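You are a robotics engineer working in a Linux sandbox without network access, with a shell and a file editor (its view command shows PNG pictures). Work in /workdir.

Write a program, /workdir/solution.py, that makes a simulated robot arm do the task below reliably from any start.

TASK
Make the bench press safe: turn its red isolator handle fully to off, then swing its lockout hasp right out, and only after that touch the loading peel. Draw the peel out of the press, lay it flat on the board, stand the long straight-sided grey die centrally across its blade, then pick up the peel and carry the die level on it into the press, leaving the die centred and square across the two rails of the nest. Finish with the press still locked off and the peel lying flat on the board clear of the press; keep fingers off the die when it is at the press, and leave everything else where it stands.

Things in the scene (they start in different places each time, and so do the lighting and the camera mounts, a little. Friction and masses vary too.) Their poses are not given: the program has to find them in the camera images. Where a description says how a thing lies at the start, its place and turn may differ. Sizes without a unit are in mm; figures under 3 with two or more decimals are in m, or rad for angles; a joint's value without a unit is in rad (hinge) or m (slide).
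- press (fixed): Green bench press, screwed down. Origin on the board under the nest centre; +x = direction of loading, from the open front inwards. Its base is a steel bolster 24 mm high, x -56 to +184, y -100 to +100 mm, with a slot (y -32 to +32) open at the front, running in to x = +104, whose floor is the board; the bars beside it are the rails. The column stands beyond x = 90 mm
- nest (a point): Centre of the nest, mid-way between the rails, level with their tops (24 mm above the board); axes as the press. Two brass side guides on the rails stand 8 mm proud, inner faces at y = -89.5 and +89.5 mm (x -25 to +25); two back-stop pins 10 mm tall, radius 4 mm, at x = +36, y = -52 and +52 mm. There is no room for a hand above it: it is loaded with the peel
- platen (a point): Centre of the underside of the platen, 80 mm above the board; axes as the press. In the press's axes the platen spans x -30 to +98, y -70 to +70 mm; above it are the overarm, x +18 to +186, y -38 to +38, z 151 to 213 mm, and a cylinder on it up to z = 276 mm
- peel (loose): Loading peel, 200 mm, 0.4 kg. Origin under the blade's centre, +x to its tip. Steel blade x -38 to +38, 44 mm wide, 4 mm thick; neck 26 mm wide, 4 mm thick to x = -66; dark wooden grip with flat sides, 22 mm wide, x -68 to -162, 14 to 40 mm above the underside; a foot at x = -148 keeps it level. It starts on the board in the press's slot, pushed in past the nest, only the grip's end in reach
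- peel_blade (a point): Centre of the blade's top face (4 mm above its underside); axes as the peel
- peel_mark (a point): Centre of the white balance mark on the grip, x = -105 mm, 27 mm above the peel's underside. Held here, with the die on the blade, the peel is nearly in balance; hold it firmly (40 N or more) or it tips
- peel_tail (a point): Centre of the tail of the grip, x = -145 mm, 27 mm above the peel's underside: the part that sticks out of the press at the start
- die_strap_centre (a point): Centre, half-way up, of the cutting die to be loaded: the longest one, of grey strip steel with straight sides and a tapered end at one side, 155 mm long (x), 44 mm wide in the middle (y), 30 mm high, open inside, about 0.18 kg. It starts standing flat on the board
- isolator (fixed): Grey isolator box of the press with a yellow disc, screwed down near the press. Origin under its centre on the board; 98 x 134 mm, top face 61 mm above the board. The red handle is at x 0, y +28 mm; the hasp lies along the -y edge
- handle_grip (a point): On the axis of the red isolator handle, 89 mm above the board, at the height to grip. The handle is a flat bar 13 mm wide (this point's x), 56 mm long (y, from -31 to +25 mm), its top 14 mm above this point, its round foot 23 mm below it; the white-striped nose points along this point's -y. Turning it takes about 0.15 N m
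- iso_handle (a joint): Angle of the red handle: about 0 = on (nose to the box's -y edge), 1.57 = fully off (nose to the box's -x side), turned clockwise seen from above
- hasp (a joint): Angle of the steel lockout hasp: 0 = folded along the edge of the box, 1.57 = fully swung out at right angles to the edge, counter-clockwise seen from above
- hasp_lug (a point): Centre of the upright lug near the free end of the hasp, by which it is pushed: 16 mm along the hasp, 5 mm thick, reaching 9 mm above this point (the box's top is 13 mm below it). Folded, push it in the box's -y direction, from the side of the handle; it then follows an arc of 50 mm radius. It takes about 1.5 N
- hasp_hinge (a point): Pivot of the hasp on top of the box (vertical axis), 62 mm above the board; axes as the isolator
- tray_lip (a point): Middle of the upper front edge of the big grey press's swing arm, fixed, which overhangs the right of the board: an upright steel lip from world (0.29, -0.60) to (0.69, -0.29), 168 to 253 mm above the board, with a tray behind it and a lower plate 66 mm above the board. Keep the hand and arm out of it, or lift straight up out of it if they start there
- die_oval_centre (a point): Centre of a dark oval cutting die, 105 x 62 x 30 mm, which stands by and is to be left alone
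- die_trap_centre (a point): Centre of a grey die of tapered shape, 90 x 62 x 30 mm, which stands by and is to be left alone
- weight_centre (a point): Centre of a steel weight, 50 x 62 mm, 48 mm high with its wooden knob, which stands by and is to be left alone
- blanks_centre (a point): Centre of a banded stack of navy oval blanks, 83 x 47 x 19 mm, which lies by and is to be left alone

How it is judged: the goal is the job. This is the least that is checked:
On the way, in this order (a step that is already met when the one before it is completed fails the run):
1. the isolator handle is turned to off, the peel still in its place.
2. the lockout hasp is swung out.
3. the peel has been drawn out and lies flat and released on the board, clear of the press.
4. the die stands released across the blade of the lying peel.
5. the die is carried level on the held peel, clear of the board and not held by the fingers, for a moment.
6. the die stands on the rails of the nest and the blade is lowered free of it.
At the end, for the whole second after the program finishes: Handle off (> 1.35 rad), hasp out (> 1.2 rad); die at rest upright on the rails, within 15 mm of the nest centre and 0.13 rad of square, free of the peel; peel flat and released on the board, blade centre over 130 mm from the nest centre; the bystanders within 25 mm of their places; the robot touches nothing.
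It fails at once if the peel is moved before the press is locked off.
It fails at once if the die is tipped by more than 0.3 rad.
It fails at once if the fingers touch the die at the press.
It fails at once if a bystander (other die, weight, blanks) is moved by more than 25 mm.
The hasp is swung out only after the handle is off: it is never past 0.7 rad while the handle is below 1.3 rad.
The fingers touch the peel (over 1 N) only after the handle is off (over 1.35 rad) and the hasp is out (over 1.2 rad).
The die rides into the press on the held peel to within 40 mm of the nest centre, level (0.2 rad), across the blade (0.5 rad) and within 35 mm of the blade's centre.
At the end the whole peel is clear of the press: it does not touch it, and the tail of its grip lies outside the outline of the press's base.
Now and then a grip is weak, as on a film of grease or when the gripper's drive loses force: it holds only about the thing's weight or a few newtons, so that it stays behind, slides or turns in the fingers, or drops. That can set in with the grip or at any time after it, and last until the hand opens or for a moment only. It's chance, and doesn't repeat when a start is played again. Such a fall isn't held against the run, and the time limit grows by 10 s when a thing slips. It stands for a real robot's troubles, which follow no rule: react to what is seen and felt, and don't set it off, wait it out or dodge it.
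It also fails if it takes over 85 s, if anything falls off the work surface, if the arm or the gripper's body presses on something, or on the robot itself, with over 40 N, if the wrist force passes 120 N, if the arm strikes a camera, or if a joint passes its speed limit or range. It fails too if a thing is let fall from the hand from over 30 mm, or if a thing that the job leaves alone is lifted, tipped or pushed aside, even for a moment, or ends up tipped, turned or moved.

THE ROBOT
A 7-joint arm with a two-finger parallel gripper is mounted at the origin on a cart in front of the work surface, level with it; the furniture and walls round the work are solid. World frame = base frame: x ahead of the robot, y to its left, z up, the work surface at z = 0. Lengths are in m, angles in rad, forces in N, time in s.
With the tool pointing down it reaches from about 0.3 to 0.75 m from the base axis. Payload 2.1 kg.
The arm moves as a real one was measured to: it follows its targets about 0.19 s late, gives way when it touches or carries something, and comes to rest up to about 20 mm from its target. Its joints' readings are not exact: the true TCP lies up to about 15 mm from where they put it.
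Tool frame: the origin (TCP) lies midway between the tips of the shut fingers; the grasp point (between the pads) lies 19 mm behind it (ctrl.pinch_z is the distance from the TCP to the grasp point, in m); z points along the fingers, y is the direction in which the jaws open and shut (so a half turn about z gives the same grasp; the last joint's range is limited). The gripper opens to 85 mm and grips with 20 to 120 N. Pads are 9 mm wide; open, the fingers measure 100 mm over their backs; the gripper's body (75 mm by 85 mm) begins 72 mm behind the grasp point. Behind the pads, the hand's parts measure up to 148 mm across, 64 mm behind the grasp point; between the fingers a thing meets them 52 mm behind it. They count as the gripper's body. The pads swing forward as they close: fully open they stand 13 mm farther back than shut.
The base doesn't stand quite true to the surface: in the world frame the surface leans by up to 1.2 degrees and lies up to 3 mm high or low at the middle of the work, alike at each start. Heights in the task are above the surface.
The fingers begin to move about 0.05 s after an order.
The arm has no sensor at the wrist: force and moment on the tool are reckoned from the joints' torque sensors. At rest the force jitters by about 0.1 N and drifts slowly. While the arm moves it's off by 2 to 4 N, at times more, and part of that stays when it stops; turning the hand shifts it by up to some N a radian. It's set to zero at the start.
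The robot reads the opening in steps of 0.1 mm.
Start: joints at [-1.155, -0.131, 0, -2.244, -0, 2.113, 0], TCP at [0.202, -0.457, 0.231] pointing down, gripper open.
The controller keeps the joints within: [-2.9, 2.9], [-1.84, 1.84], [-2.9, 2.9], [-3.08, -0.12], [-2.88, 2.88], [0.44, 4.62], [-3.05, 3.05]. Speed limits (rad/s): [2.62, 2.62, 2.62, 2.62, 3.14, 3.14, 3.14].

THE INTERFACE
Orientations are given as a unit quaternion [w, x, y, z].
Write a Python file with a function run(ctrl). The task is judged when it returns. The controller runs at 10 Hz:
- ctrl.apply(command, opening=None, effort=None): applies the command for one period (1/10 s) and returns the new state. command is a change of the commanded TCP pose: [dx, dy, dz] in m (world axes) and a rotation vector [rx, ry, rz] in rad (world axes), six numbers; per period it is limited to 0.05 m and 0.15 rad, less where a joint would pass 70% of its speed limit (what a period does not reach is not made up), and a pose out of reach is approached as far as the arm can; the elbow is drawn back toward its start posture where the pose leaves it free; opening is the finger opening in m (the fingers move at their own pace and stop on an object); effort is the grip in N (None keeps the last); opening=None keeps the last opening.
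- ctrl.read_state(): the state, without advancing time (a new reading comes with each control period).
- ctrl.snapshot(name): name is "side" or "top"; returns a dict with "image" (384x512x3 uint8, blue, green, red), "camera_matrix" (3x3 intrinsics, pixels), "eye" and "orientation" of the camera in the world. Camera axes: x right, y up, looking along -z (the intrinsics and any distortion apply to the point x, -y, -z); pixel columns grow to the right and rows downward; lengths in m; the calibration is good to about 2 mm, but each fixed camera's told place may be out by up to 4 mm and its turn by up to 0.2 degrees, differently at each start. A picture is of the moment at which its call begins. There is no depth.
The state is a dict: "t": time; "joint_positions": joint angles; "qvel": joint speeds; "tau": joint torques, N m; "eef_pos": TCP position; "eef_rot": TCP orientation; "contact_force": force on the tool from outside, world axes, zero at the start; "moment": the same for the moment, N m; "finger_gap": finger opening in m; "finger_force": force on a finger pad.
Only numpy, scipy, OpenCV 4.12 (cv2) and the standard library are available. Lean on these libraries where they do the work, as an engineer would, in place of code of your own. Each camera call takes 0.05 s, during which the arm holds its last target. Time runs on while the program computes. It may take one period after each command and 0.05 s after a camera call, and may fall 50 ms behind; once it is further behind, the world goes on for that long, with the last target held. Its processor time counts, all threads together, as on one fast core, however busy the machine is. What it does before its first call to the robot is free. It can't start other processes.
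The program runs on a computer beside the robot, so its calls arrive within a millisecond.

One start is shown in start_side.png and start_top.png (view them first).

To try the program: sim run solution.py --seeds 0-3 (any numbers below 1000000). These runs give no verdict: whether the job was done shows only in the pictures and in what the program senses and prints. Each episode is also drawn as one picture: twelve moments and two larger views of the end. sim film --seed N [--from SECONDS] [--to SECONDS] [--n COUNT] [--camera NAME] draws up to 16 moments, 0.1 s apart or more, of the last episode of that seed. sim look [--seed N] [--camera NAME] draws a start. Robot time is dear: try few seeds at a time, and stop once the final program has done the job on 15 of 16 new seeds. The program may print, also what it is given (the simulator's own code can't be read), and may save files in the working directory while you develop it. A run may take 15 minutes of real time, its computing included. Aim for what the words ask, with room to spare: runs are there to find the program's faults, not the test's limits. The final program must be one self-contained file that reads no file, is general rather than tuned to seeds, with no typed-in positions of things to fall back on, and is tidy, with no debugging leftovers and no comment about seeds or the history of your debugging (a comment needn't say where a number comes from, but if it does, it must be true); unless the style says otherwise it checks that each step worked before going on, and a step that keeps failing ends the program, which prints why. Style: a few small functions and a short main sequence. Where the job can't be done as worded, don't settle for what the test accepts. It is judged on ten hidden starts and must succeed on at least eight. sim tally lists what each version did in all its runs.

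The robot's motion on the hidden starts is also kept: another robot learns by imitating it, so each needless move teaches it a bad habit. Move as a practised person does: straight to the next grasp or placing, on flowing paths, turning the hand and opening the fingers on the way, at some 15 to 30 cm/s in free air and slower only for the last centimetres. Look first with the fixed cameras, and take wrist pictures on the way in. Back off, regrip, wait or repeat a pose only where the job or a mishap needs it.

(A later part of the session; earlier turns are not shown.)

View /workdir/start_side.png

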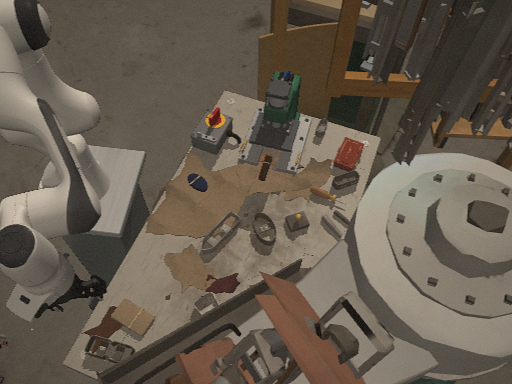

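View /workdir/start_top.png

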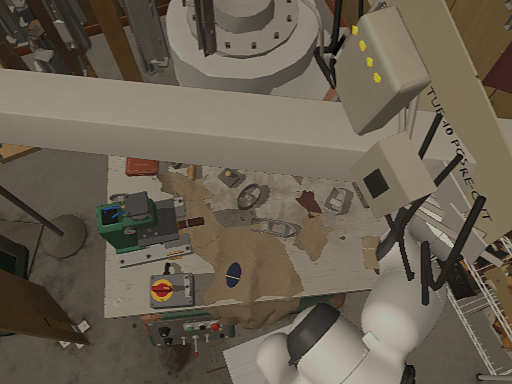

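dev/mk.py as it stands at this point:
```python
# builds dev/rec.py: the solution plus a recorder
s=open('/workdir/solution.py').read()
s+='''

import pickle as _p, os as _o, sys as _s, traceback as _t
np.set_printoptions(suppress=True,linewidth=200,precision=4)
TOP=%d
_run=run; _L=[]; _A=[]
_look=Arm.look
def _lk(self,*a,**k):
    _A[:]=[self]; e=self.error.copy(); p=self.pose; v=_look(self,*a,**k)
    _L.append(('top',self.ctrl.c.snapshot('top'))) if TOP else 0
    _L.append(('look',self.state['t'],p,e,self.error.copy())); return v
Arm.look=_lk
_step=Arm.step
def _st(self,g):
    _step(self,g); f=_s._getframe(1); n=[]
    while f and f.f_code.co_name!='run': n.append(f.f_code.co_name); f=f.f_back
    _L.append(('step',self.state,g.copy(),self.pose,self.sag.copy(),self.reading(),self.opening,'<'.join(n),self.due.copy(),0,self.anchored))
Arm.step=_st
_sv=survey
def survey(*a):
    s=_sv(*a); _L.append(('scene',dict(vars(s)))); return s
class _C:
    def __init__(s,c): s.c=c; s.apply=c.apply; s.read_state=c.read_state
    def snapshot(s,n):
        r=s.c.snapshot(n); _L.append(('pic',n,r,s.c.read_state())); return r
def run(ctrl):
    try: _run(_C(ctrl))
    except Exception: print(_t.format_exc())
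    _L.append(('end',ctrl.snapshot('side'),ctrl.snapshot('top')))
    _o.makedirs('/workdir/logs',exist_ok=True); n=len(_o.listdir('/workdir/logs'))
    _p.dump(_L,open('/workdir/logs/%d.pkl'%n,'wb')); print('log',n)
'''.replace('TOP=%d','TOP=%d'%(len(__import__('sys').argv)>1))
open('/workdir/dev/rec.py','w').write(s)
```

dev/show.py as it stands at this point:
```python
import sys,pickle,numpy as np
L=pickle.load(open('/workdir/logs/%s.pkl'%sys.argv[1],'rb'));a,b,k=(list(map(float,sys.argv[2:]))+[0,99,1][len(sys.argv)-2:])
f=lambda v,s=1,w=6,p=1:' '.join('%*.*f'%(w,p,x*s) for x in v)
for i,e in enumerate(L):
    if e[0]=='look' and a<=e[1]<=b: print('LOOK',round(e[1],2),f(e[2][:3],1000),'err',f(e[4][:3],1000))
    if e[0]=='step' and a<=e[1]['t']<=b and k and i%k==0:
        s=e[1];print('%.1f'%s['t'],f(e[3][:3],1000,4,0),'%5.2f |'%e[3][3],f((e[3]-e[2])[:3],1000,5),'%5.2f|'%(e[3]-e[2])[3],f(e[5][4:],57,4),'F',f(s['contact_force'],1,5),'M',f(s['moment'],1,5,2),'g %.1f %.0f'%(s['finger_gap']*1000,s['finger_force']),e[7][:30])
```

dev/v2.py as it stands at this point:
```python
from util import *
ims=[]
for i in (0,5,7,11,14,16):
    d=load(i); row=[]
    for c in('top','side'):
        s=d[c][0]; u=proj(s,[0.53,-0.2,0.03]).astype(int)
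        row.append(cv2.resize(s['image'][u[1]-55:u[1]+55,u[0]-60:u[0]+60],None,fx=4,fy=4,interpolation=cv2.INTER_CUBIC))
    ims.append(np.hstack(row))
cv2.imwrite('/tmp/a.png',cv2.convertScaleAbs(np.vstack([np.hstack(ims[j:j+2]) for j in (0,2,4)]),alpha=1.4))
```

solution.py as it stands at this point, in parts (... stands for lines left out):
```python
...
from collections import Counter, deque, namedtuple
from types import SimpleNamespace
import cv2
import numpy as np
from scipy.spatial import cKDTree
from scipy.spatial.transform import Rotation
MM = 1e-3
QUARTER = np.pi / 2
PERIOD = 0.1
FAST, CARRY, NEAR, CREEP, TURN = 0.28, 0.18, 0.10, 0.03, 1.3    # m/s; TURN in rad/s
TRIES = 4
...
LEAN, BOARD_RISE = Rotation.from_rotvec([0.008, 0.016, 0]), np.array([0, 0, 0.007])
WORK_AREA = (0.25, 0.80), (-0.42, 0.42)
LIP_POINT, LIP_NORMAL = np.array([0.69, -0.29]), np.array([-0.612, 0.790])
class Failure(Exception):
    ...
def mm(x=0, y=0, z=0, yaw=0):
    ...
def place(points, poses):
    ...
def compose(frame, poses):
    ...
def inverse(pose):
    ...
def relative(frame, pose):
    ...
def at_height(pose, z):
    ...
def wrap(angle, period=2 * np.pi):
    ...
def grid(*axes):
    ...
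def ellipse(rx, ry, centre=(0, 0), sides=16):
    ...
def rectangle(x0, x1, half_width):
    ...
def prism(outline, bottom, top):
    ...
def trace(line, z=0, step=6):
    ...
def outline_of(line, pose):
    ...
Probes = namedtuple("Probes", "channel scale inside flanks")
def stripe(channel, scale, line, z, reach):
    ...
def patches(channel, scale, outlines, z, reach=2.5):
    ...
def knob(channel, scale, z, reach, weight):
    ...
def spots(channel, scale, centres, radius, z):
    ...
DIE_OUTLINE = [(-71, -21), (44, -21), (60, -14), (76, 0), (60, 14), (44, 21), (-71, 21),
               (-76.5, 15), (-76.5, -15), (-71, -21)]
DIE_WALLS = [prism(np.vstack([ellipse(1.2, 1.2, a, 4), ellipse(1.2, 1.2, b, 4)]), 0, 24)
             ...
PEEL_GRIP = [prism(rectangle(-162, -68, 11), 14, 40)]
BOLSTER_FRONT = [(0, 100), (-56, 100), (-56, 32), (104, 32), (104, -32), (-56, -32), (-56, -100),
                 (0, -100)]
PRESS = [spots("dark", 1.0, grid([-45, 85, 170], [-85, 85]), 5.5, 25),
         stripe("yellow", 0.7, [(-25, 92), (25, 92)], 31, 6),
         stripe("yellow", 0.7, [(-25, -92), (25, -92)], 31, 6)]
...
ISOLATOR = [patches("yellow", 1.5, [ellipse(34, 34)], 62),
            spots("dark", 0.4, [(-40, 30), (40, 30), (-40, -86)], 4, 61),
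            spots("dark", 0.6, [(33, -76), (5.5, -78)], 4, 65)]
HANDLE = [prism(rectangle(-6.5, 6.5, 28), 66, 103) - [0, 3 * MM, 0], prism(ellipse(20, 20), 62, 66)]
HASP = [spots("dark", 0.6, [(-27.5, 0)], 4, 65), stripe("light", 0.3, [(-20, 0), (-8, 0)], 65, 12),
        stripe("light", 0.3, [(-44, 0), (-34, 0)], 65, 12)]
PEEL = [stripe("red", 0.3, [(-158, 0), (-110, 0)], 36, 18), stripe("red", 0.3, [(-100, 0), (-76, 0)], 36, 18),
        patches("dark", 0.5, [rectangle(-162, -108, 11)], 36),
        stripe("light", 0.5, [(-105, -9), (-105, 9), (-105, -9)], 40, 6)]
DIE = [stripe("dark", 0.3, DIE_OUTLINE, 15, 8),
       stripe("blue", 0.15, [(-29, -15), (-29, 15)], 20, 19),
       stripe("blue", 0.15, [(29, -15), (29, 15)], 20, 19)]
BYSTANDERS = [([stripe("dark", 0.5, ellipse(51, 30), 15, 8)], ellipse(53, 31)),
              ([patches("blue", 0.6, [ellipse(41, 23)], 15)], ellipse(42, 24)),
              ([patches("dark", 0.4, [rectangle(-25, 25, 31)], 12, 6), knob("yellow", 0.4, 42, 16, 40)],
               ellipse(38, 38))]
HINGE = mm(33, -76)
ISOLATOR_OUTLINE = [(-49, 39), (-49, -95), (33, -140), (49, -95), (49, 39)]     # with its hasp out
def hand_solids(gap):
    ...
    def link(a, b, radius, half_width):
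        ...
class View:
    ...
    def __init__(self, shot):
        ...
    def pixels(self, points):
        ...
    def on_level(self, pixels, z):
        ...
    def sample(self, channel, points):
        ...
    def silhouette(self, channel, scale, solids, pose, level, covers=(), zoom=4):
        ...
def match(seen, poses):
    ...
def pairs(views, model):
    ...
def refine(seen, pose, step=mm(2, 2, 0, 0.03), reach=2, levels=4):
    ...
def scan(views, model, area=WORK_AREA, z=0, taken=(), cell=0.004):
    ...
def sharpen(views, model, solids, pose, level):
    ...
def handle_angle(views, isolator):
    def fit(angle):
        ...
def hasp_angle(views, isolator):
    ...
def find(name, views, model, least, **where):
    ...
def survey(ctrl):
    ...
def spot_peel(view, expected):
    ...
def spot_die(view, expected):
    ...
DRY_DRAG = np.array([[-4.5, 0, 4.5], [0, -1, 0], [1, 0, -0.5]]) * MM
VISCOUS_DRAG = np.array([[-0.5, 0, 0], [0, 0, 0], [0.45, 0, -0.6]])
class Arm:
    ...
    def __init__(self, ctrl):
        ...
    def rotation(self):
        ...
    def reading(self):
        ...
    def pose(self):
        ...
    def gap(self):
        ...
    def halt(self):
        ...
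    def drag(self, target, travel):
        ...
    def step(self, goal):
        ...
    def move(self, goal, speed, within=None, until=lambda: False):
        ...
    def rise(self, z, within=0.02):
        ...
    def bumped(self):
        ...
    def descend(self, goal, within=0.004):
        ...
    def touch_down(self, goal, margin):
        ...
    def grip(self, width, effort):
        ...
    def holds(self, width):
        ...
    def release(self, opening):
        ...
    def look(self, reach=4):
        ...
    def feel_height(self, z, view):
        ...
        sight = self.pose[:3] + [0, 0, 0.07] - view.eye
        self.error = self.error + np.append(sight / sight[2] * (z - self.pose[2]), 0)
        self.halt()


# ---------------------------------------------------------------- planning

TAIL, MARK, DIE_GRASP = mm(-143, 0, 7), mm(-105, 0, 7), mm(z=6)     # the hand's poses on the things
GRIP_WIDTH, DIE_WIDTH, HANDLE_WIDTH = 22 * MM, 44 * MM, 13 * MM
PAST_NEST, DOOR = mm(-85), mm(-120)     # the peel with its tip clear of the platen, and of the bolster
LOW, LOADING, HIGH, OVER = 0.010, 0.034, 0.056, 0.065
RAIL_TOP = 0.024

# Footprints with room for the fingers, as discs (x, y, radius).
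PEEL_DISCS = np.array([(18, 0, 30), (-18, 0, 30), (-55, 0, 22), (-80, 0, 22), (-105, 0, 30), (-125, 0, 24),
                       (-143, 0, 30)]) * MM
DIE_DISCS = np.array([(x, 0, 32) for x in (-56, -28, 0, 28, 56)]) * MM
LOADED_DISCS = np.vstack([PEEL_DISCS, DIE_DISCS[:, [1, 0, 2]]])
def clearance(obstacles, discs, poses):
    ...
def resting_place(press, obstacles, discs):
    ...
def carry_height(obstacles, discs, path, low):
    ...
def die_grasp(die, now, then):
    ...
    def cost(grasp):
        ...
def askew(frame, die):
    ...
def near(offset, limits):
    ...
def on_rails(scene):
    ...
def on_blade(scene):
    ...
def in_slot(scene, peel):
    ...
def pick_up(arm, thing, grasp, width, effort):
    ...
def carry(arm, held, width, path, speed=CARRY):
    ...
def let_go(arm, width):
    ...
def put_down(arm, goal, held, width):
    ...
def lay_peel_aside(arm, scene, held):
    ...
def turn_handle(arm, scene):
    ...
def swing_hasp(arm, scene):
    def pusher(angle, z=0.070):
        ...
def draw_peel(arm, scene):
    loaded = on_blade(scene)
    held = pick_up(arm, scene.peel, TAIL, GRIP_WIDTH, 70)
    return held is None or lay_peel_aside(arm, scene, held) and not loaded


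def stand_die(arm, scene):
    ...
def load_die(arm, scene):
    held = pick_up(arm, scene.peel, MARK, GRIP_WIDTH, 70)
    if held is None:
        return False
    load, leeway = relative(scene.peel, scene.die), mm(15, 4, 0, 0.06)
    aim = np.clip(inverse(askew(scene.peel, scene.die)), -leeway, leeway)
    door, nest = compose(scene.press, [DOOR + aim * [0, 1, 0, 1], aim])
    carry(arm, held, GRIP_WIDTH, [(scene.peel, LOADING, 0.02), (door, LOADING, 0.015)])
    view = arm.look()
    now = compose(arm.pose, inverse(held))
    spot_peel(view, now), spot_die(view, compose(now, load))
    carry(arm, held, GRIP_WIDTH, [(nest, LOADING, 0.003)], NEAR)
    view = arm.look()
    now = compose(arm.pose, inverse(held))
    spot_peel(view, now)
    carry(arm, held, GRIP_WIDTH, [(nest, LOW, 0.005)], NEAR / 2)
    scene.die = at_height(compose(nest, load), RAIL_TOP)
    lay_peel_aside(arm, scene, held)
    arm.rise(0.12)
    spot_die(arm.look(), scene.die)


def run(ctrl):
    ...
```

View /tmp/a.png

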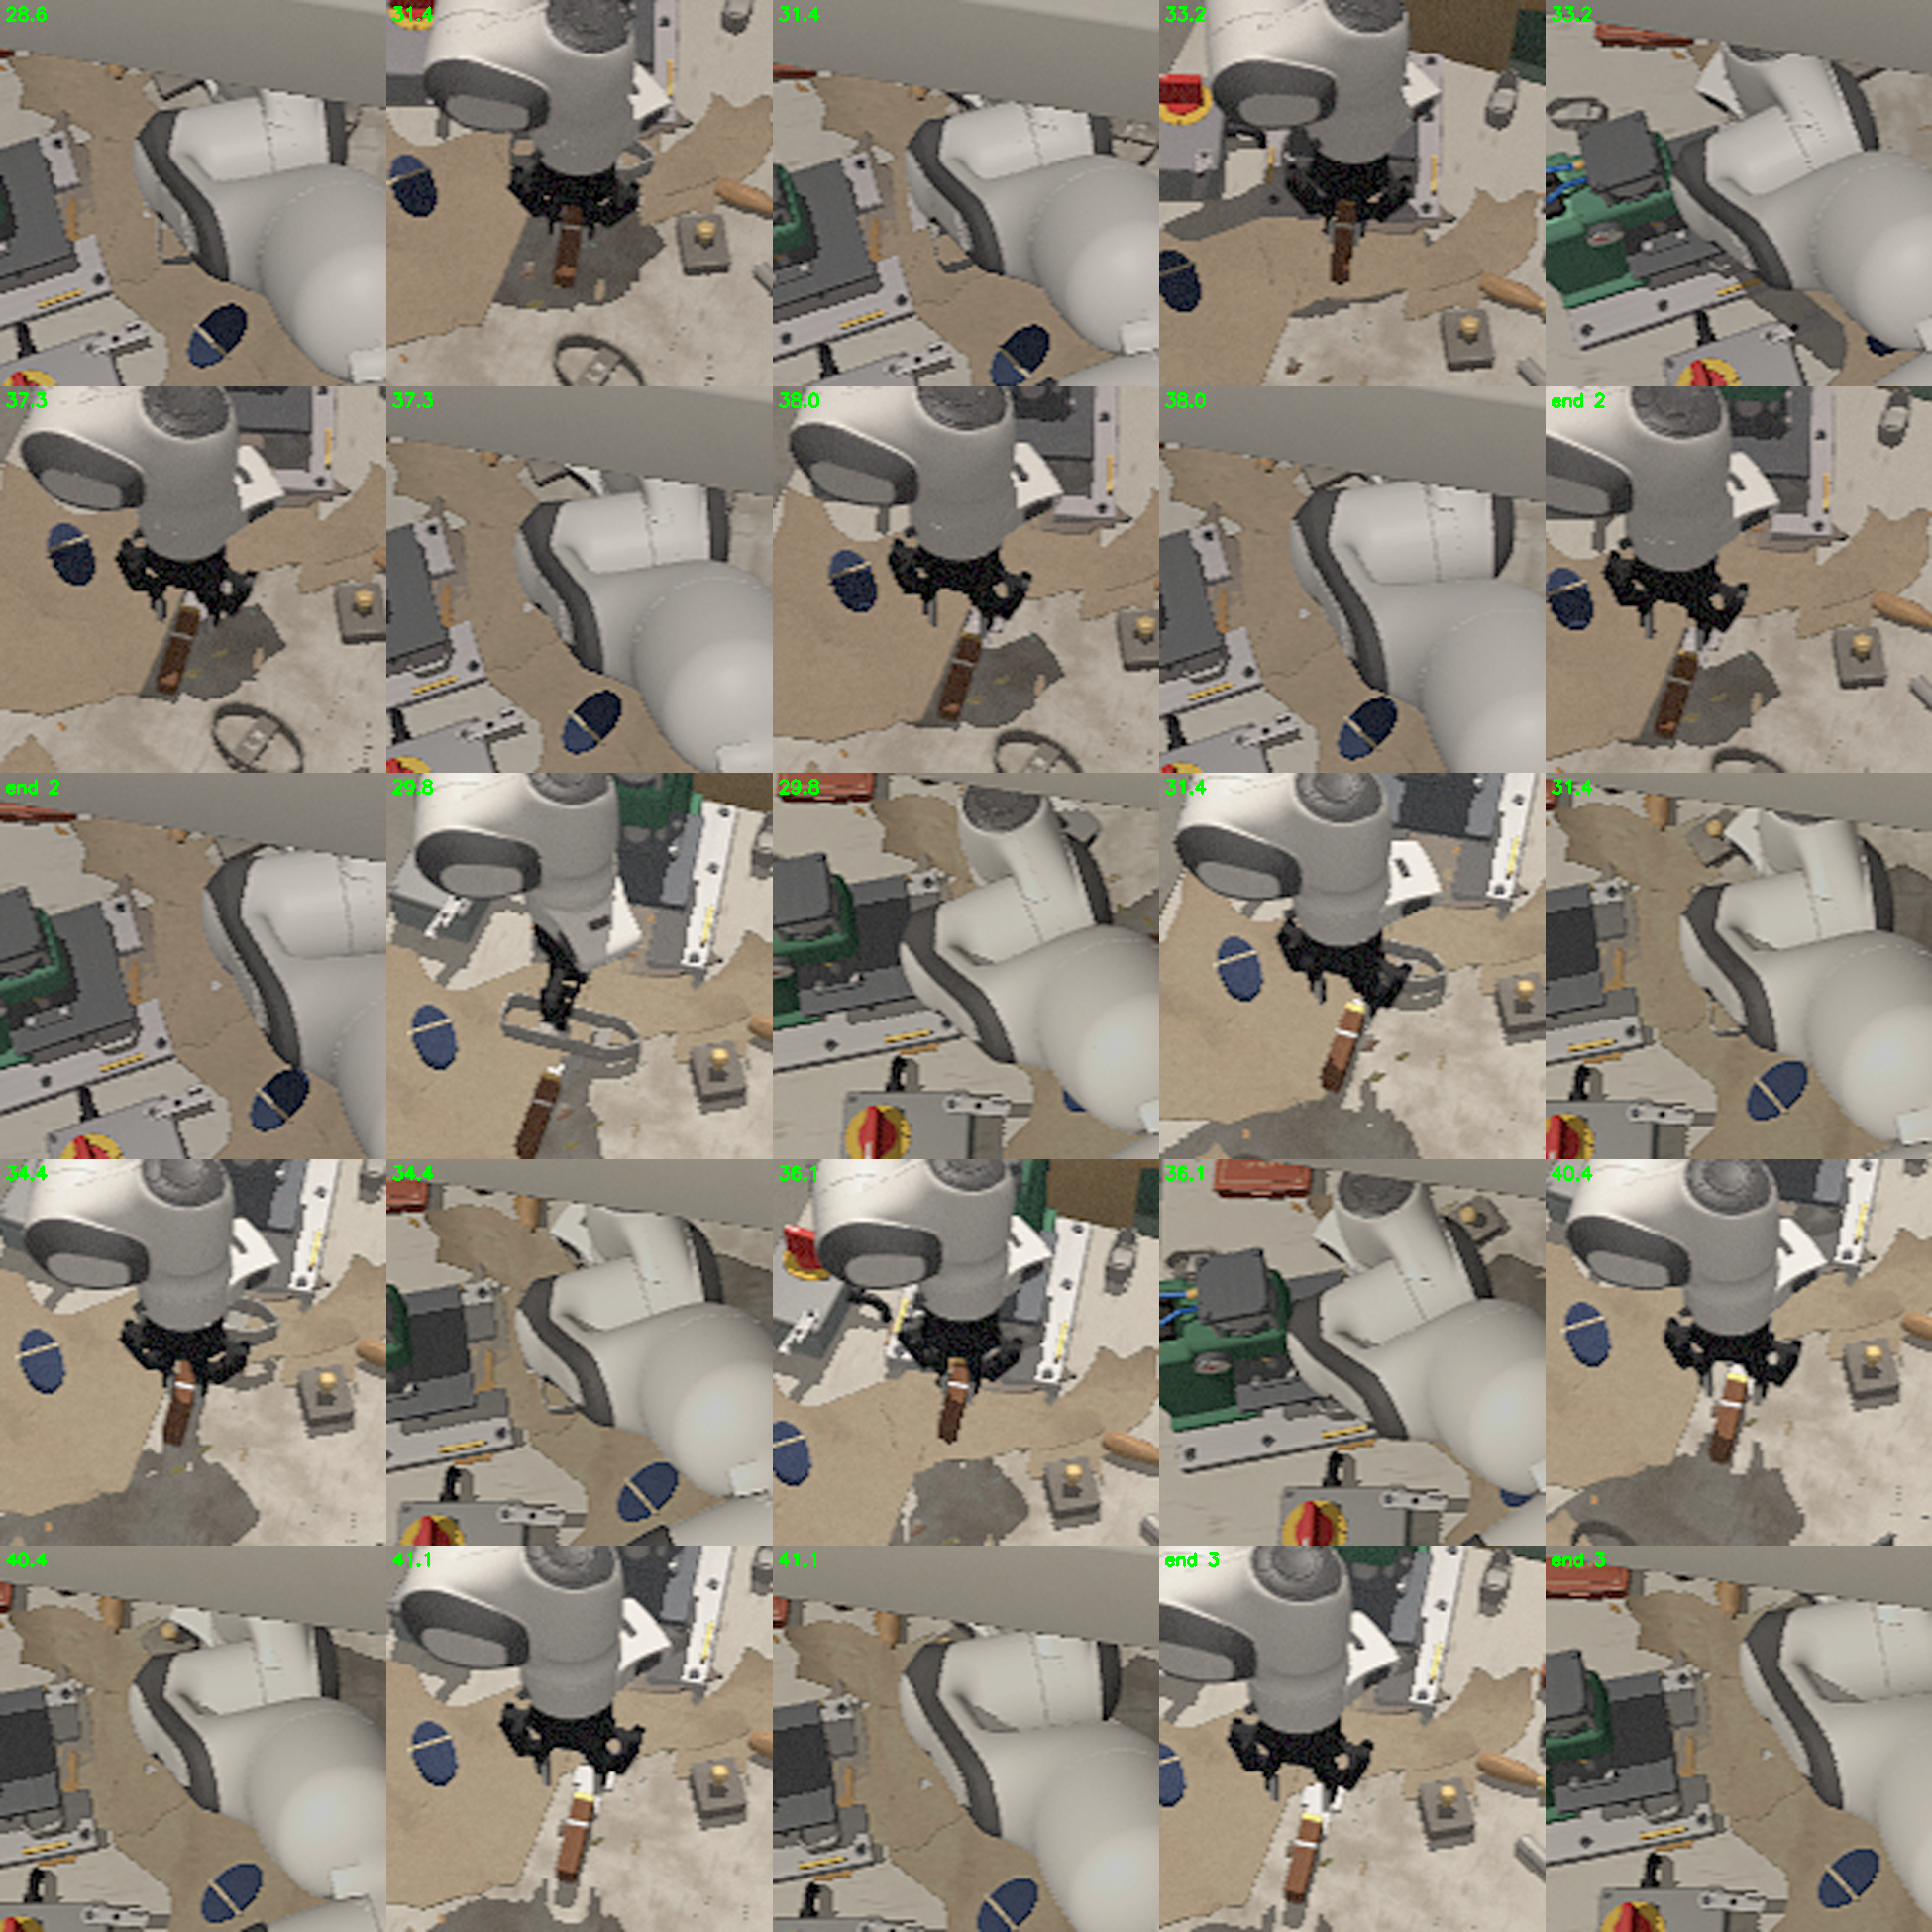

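```bash
cd /workdir; python3 - <<'E'
def rep(a,b):
    global s
    assert s.count(a)==1,(a,s.count(a)); s=s.replace(a,b)
s=open('dev/mk.py').read()
rep("    _o.makedirs('/workdir/logs',exist_ok=True); n=len(_o.listdir('/workdir/logs'))\n    _p.dump(_L,open('/workdir/logs/%d.pkl'%n,'wb')); print('log',n)",
"""    print('done at',ctrl.read_state()['t'])
    if _A:
        a=_A[0]; a.rise(.15); a.move(mm(330,-330,200,a.goal[3]-.8),.35,.03); _L.append(('truth',ctrl.snapshot('side'),ctrl.snapshot('top')))
    n=len(_o.listdir('/workdir/logs'))
    while True:
        try: f=open('/workdir/logs/%d.pkl'%n,'xb'); break
        except FileExistsError: n+=1
    _p.dump(_L,f); f.close(); print('log',n)""")
open('dev/mk.py','w').write(s)
s=open('solution.py').read()
rep("TAIL, GRIP_WIDTH, 70","TAIL, GRIP_WIDTH, 90");rep("MARK, GRIP_WIDTH, 70","MARK, GRIP_WIDTH, 85");rep("0.010, 0.034","0.010, 0.035")
rep("TAIL, MARK, DIE_GRASP = mm(-143","TAIL, MARK, DIE_GRASP = mm(-141")
open('solution.py','w').write(s)
E
cat > dev/truth.py <<'E'
import sys,pickle;sys.path.insert(0,'/workdir')
from solution import *
ims=[]
for n in sys.argv[1].split(','):
  L=pickle.load(open('/workdir/logs/%s.pkl'%n,'rb'));sc=[e for e in L if e[0]=='scene'][0][1];T=[e for e in L if e[0]=='truth'][0]
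  row=[]
  for k,shot in enumerate(T[1:]):
    v=View(shot);v.eye+=sc['top_shift']*k;c=v.pixels(place([[-.05,0,.03]],sc['press']))[0].round()
    im=cv2.resize(shot['image'][int(c[1])-40:int(c[1])+40,int(c[0])-48:int(c[0])+48],None,fx=5,fy=5,interpolation=cv2.INTER_CUBIC)
    im=np.uint8(255*np.clip(im/200.,0,1)**.8)
    for z in(24,54):
      for x,y in[(-22,-77),(-22,77),(-22,0),(-22,40),(-22,-40),(0,77),(22,77)]:
        u=(v.pixels(place([mm(x,y,z)[:3]],sc['press']))[0]-c+[48,40])*5+2;cv2.circle(im,tuple(u.round().astype(int)),1,(0,255,0) if z==24 else (0,0,255),-1)
    cv2.putText(im,n,(5,20),0,.7,(0,255,0),2);row.append(im)
  ims.append(np.hstack(row))
ims+=[ims[0]*0]*(len(ims)%2)
cv2.imwrite('/tmp/a.png',np.vstack([np.hstack(ims[j:j+2]) for j in range(0,len(ims),2)]))
E
python3 dev/mk.py; sim run dev/rec.py --seeds 4-7; python3 dev/truth.py 4,5,6,7
```

View /tmp/a.png

```text
seed 4: ran (41.93 s, 0.88 s of it while the program computed)
  peaks (forces smoothed over 0.04 s; joint_speed as a share of its limit): {'wrist_N': 11.68, 'joint_speed': 0.47}
  printed:
      turn [ 0.0017 -0.0015  0.0669  1.5181] [ 0.0003  0.0007  0.0671 -0.0436]
    turn_handle True 9.575 [-0.007  -0.0054 -0.0067  0.    ] 1.5707963267948966 0.08
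    swing_hasp True 14.825 [-0.0079 -0.0046 -0.0067  0.    ] 1.5707963267948966 1.54
      landed True [ 0.0031  0.001  -0.0005  0.0034]
      peel 0.6103912 [ 0.0076  0.0031  0.     -0.0169]
    draw_peel True 20.075 [-0.0083 -0.002  -0.0067  0.    ] 1.5707963267948966 1.54
      peel 0.7308239 [-0.0009 -0.0007  0.      0.0019]
      landed True [-0.0003 -0.0014 -0.0012 -0.002 ]
      peel 0.731142 [-0.      0.0006  0.      0.0037]
      die 0.32379445 [ 0.0017 -0.0017  0.      0.025 ]
    stand_die True 27.925 [-0.0087 -0.0022 -0.0067  0.    ] 1.5707963267948966 1.54
      peel 0.60500973 [ 0.0005 -0.0079  0.     -0.0863]
      die 0.19822812 [ 0.0046 -0.0105  0.      0.1181]
      peel 0.6719725 [-0.0012 -0.0048  0.     -0.0675]
      landed True [0.0028 0.0002 0.     0.0004]
      peel 0.63142306 [ 0.0031 -0.0019  0.     -0.0562]
      die 0.1304499 [ 0.003  -0.0171  0.      0.1044]
    load_die None 38.475 [-0.0075 -0.0018 -0.0067  0.    ] 1.5707963267948966 1.54
    done at 38.625
    log 6
seed 5: ran (41.48 s, 0.83 s of it while the program computed)
  peaks (forces smoothed over 0.04 s; joint_speed as a share of its limit): {'wrist_N': 13.19, 'joint_speed': 0.44}
  printed:
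      turn [ 0.0016 -0.0003  0.0669  1.5182] [ 0.0025 -0.0006  0.0669 -0.0607]
    turn_handle True 9.4333 [-0.0074 -0.003  -0.006   0.    ] 1.5707963267948966 0.14
    swing_hasp True 14.4833 [-0.0077 -0.0015 -0.006   0.    ] 1.5707963267948966 1.56
      landed True [0.0031 0.001  0.0007 0.0035]
      peel 0.6216593 [-0.0019  0.0123  0.      0.0581]
    draw_peel True 19.5333 [-0.0083  0.0007 -0.006   0.    ] 1.5707963267948966 1.56
      peel 0.81317276 [ 0.0057 -0.013   0.     -0.0863]
      landed True [ 0.0024 -0.0016  0.0002  0.0006]
      peel 0.81093407 [-0.0004  0.0021  0.      0.0169]
      die 0.35291538 [-0.0058  0.      0.      0.0269]
    stand_die True 27.1833 [-0.0077 -0.0006 -0.006   0.    ] 1.5707963267948966 1.56
      peel 0.69894224 [ 0.0017  0.0009  0.     -0.0037]
      die 0.26135182 [-0.0025  0.0078  0.     -0.0931]
      peel 0.7514599 [ 0.0014 -0.0017  0.     -0.0356]
      landed True [ 0.0026 -0.0026 -0.0004  0.0006]
      peel 0.69006014 [0.0043 0.0009 0.     0.0094]
      die 0.08233991 [ 0.0045 -0.006   0.      0.0256]
    load_die None 37.9333 [-0.0073  0.0005 -0.006   0.    ] 1.5707963267948966 1.56
    done at 38.0833
    log 4
seed 6: ran (42.43 s, 0.88 s of it while the program computed)
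  peaks (forces smoothed over 0.04 s; joint_speed as a share of its limit): {'wrist_N': 12.11, 'joint_speed': 0.47}
  printed:
      turn [ 0.0026 -0.0022  0.0669  1.4784] [-0.0003  0.0005  0.067  -0.0444]
    turn_handle True 9.575 [-0.0001 -0.0009 -0.0063  0.    ] 1.5707963267948966 0.08
    swing_hasp True 14.725 [-0.0012  0.0004 -0.0063  0.    ] 1.5707963267948966 1.56
      landed True [ 0.0026  0.0005 -0.0001  0.0063]
      peel 0.7082456 [0.0075 0.0051 0.     0.0037]
    draw_peel True 20.075 [-0.002   0.0031 -0.0063  0.    ] 1.5707963267948966 1.56
      peel 0.71650755 [-0.0014  0.0004  0.      0.    ]
      landed True [ 0.0026 -0.0013  0.0008  0.0032]
      peel 0.7137042 [-0.0002  0.0008  0.      0.0056]
      die 0.36035886 [-0.0039  0.0011  0.     -0.0056]
    stand_die True 28.225 [-0.0027  0.003  -0.0063  0.    ] 1.5707963267948966 1.56
      peel 0.68974495 [-0.0001 -0.0039  0.     -0.0506]
      die 0.21346085 [-0.0031  0.0027  0.     -0.0319]
      peel 0.73675764 [ 0.0009 -0.0023  0.     -0.0356]
      landed True [ 0.0028  0.0003 -0.      0.0004]
      peel 0.72233313 [ 0.0043  0.0003  0.     -0.0262]
      die 0.08992759 [-0.0051  0.0142  0.      0.1819]
    load_die None 38.975 [-0.0019  0.0027 -0.0063  0.    ] 1.5707963267948966 1.56
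    done at 39.125
    log 5
seed 7: ran (42.24 s, 0.79 s of it while the program computed)
  peaks (forces smoothed over 0.04 s; joint_speed as a share of its limit): {'wrist_N': 12.69, 'joint_speed': 0.44}
  printed:
      turn [ 0.0015 -0.0014  0.067   1.5583] [-0.0006  0.002   0.0671 -0.0436]
    turn_handle True 9.5917 [-0.0073 -0.0036 -0.0065  0.    ] 1.5707963267948966 0.12
    swing_hasp True 14.7417 [-0.0077 -0.0017 -0.0065  0.    ] 1.5707963267948966 1.52
      landed True [ 0.0019 -0.0009 -0.0005  0.0057]
      peel 0.5676727 [ 0.0044 -0.0033  0.     -0.0431]
    draw_peel True 20.3917 [-0.0084  0.0011 -0.0065  0.    ] 1.5707963267948966 1.52
      peel 0.7116552 [-0.001  -0.0007  0.     -0.0019]
      landed True [ 0.0024 -0.0004 -0.0008 -0.0038]
      peel 0.7089337 [0.0002 0.0017 0.     0.0131]
      die 0.24332705 [-0.0044  0.0007  0.      0.01  ]
    stand_die True 28.3417 [-0.0092  0.0006 -0.0065  0.    ] 1.5707963267948966 1.52
      peel 0.4905505 [ 0.0014  0.0008  0.     -0.0131]
      die 0.16802928 [-0.008   0.0015  0.     -0.0506]
      peel 0.56015027 [ 0.0013 -0.0008  0.     -0.0281]
      landed True [0.0031 0.0003 0.     0.0006]
      peel 0.50882757 [ 0.006   0.0021  0.     -0.0056]
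      die 0.1340316 [-0.0074 -0.0014  0.     -0.1569]
    load_die None 38.7917 [-0.0084  0.0011 -0.0065  0.    ] 1.5707963267948966 1.52
    done at 38.9417
    log 7
seed 4 drawn, picture: /workdir/pics/film_29_4.png
seed 5 drawn, picture: /workdir/pics/film_29_5.png
seed 6 drawn, picture: /workdir/pics/film_29_6.png
seed 7 drawn, picture: /workdir/pics/film_29_7.png
4 run
```

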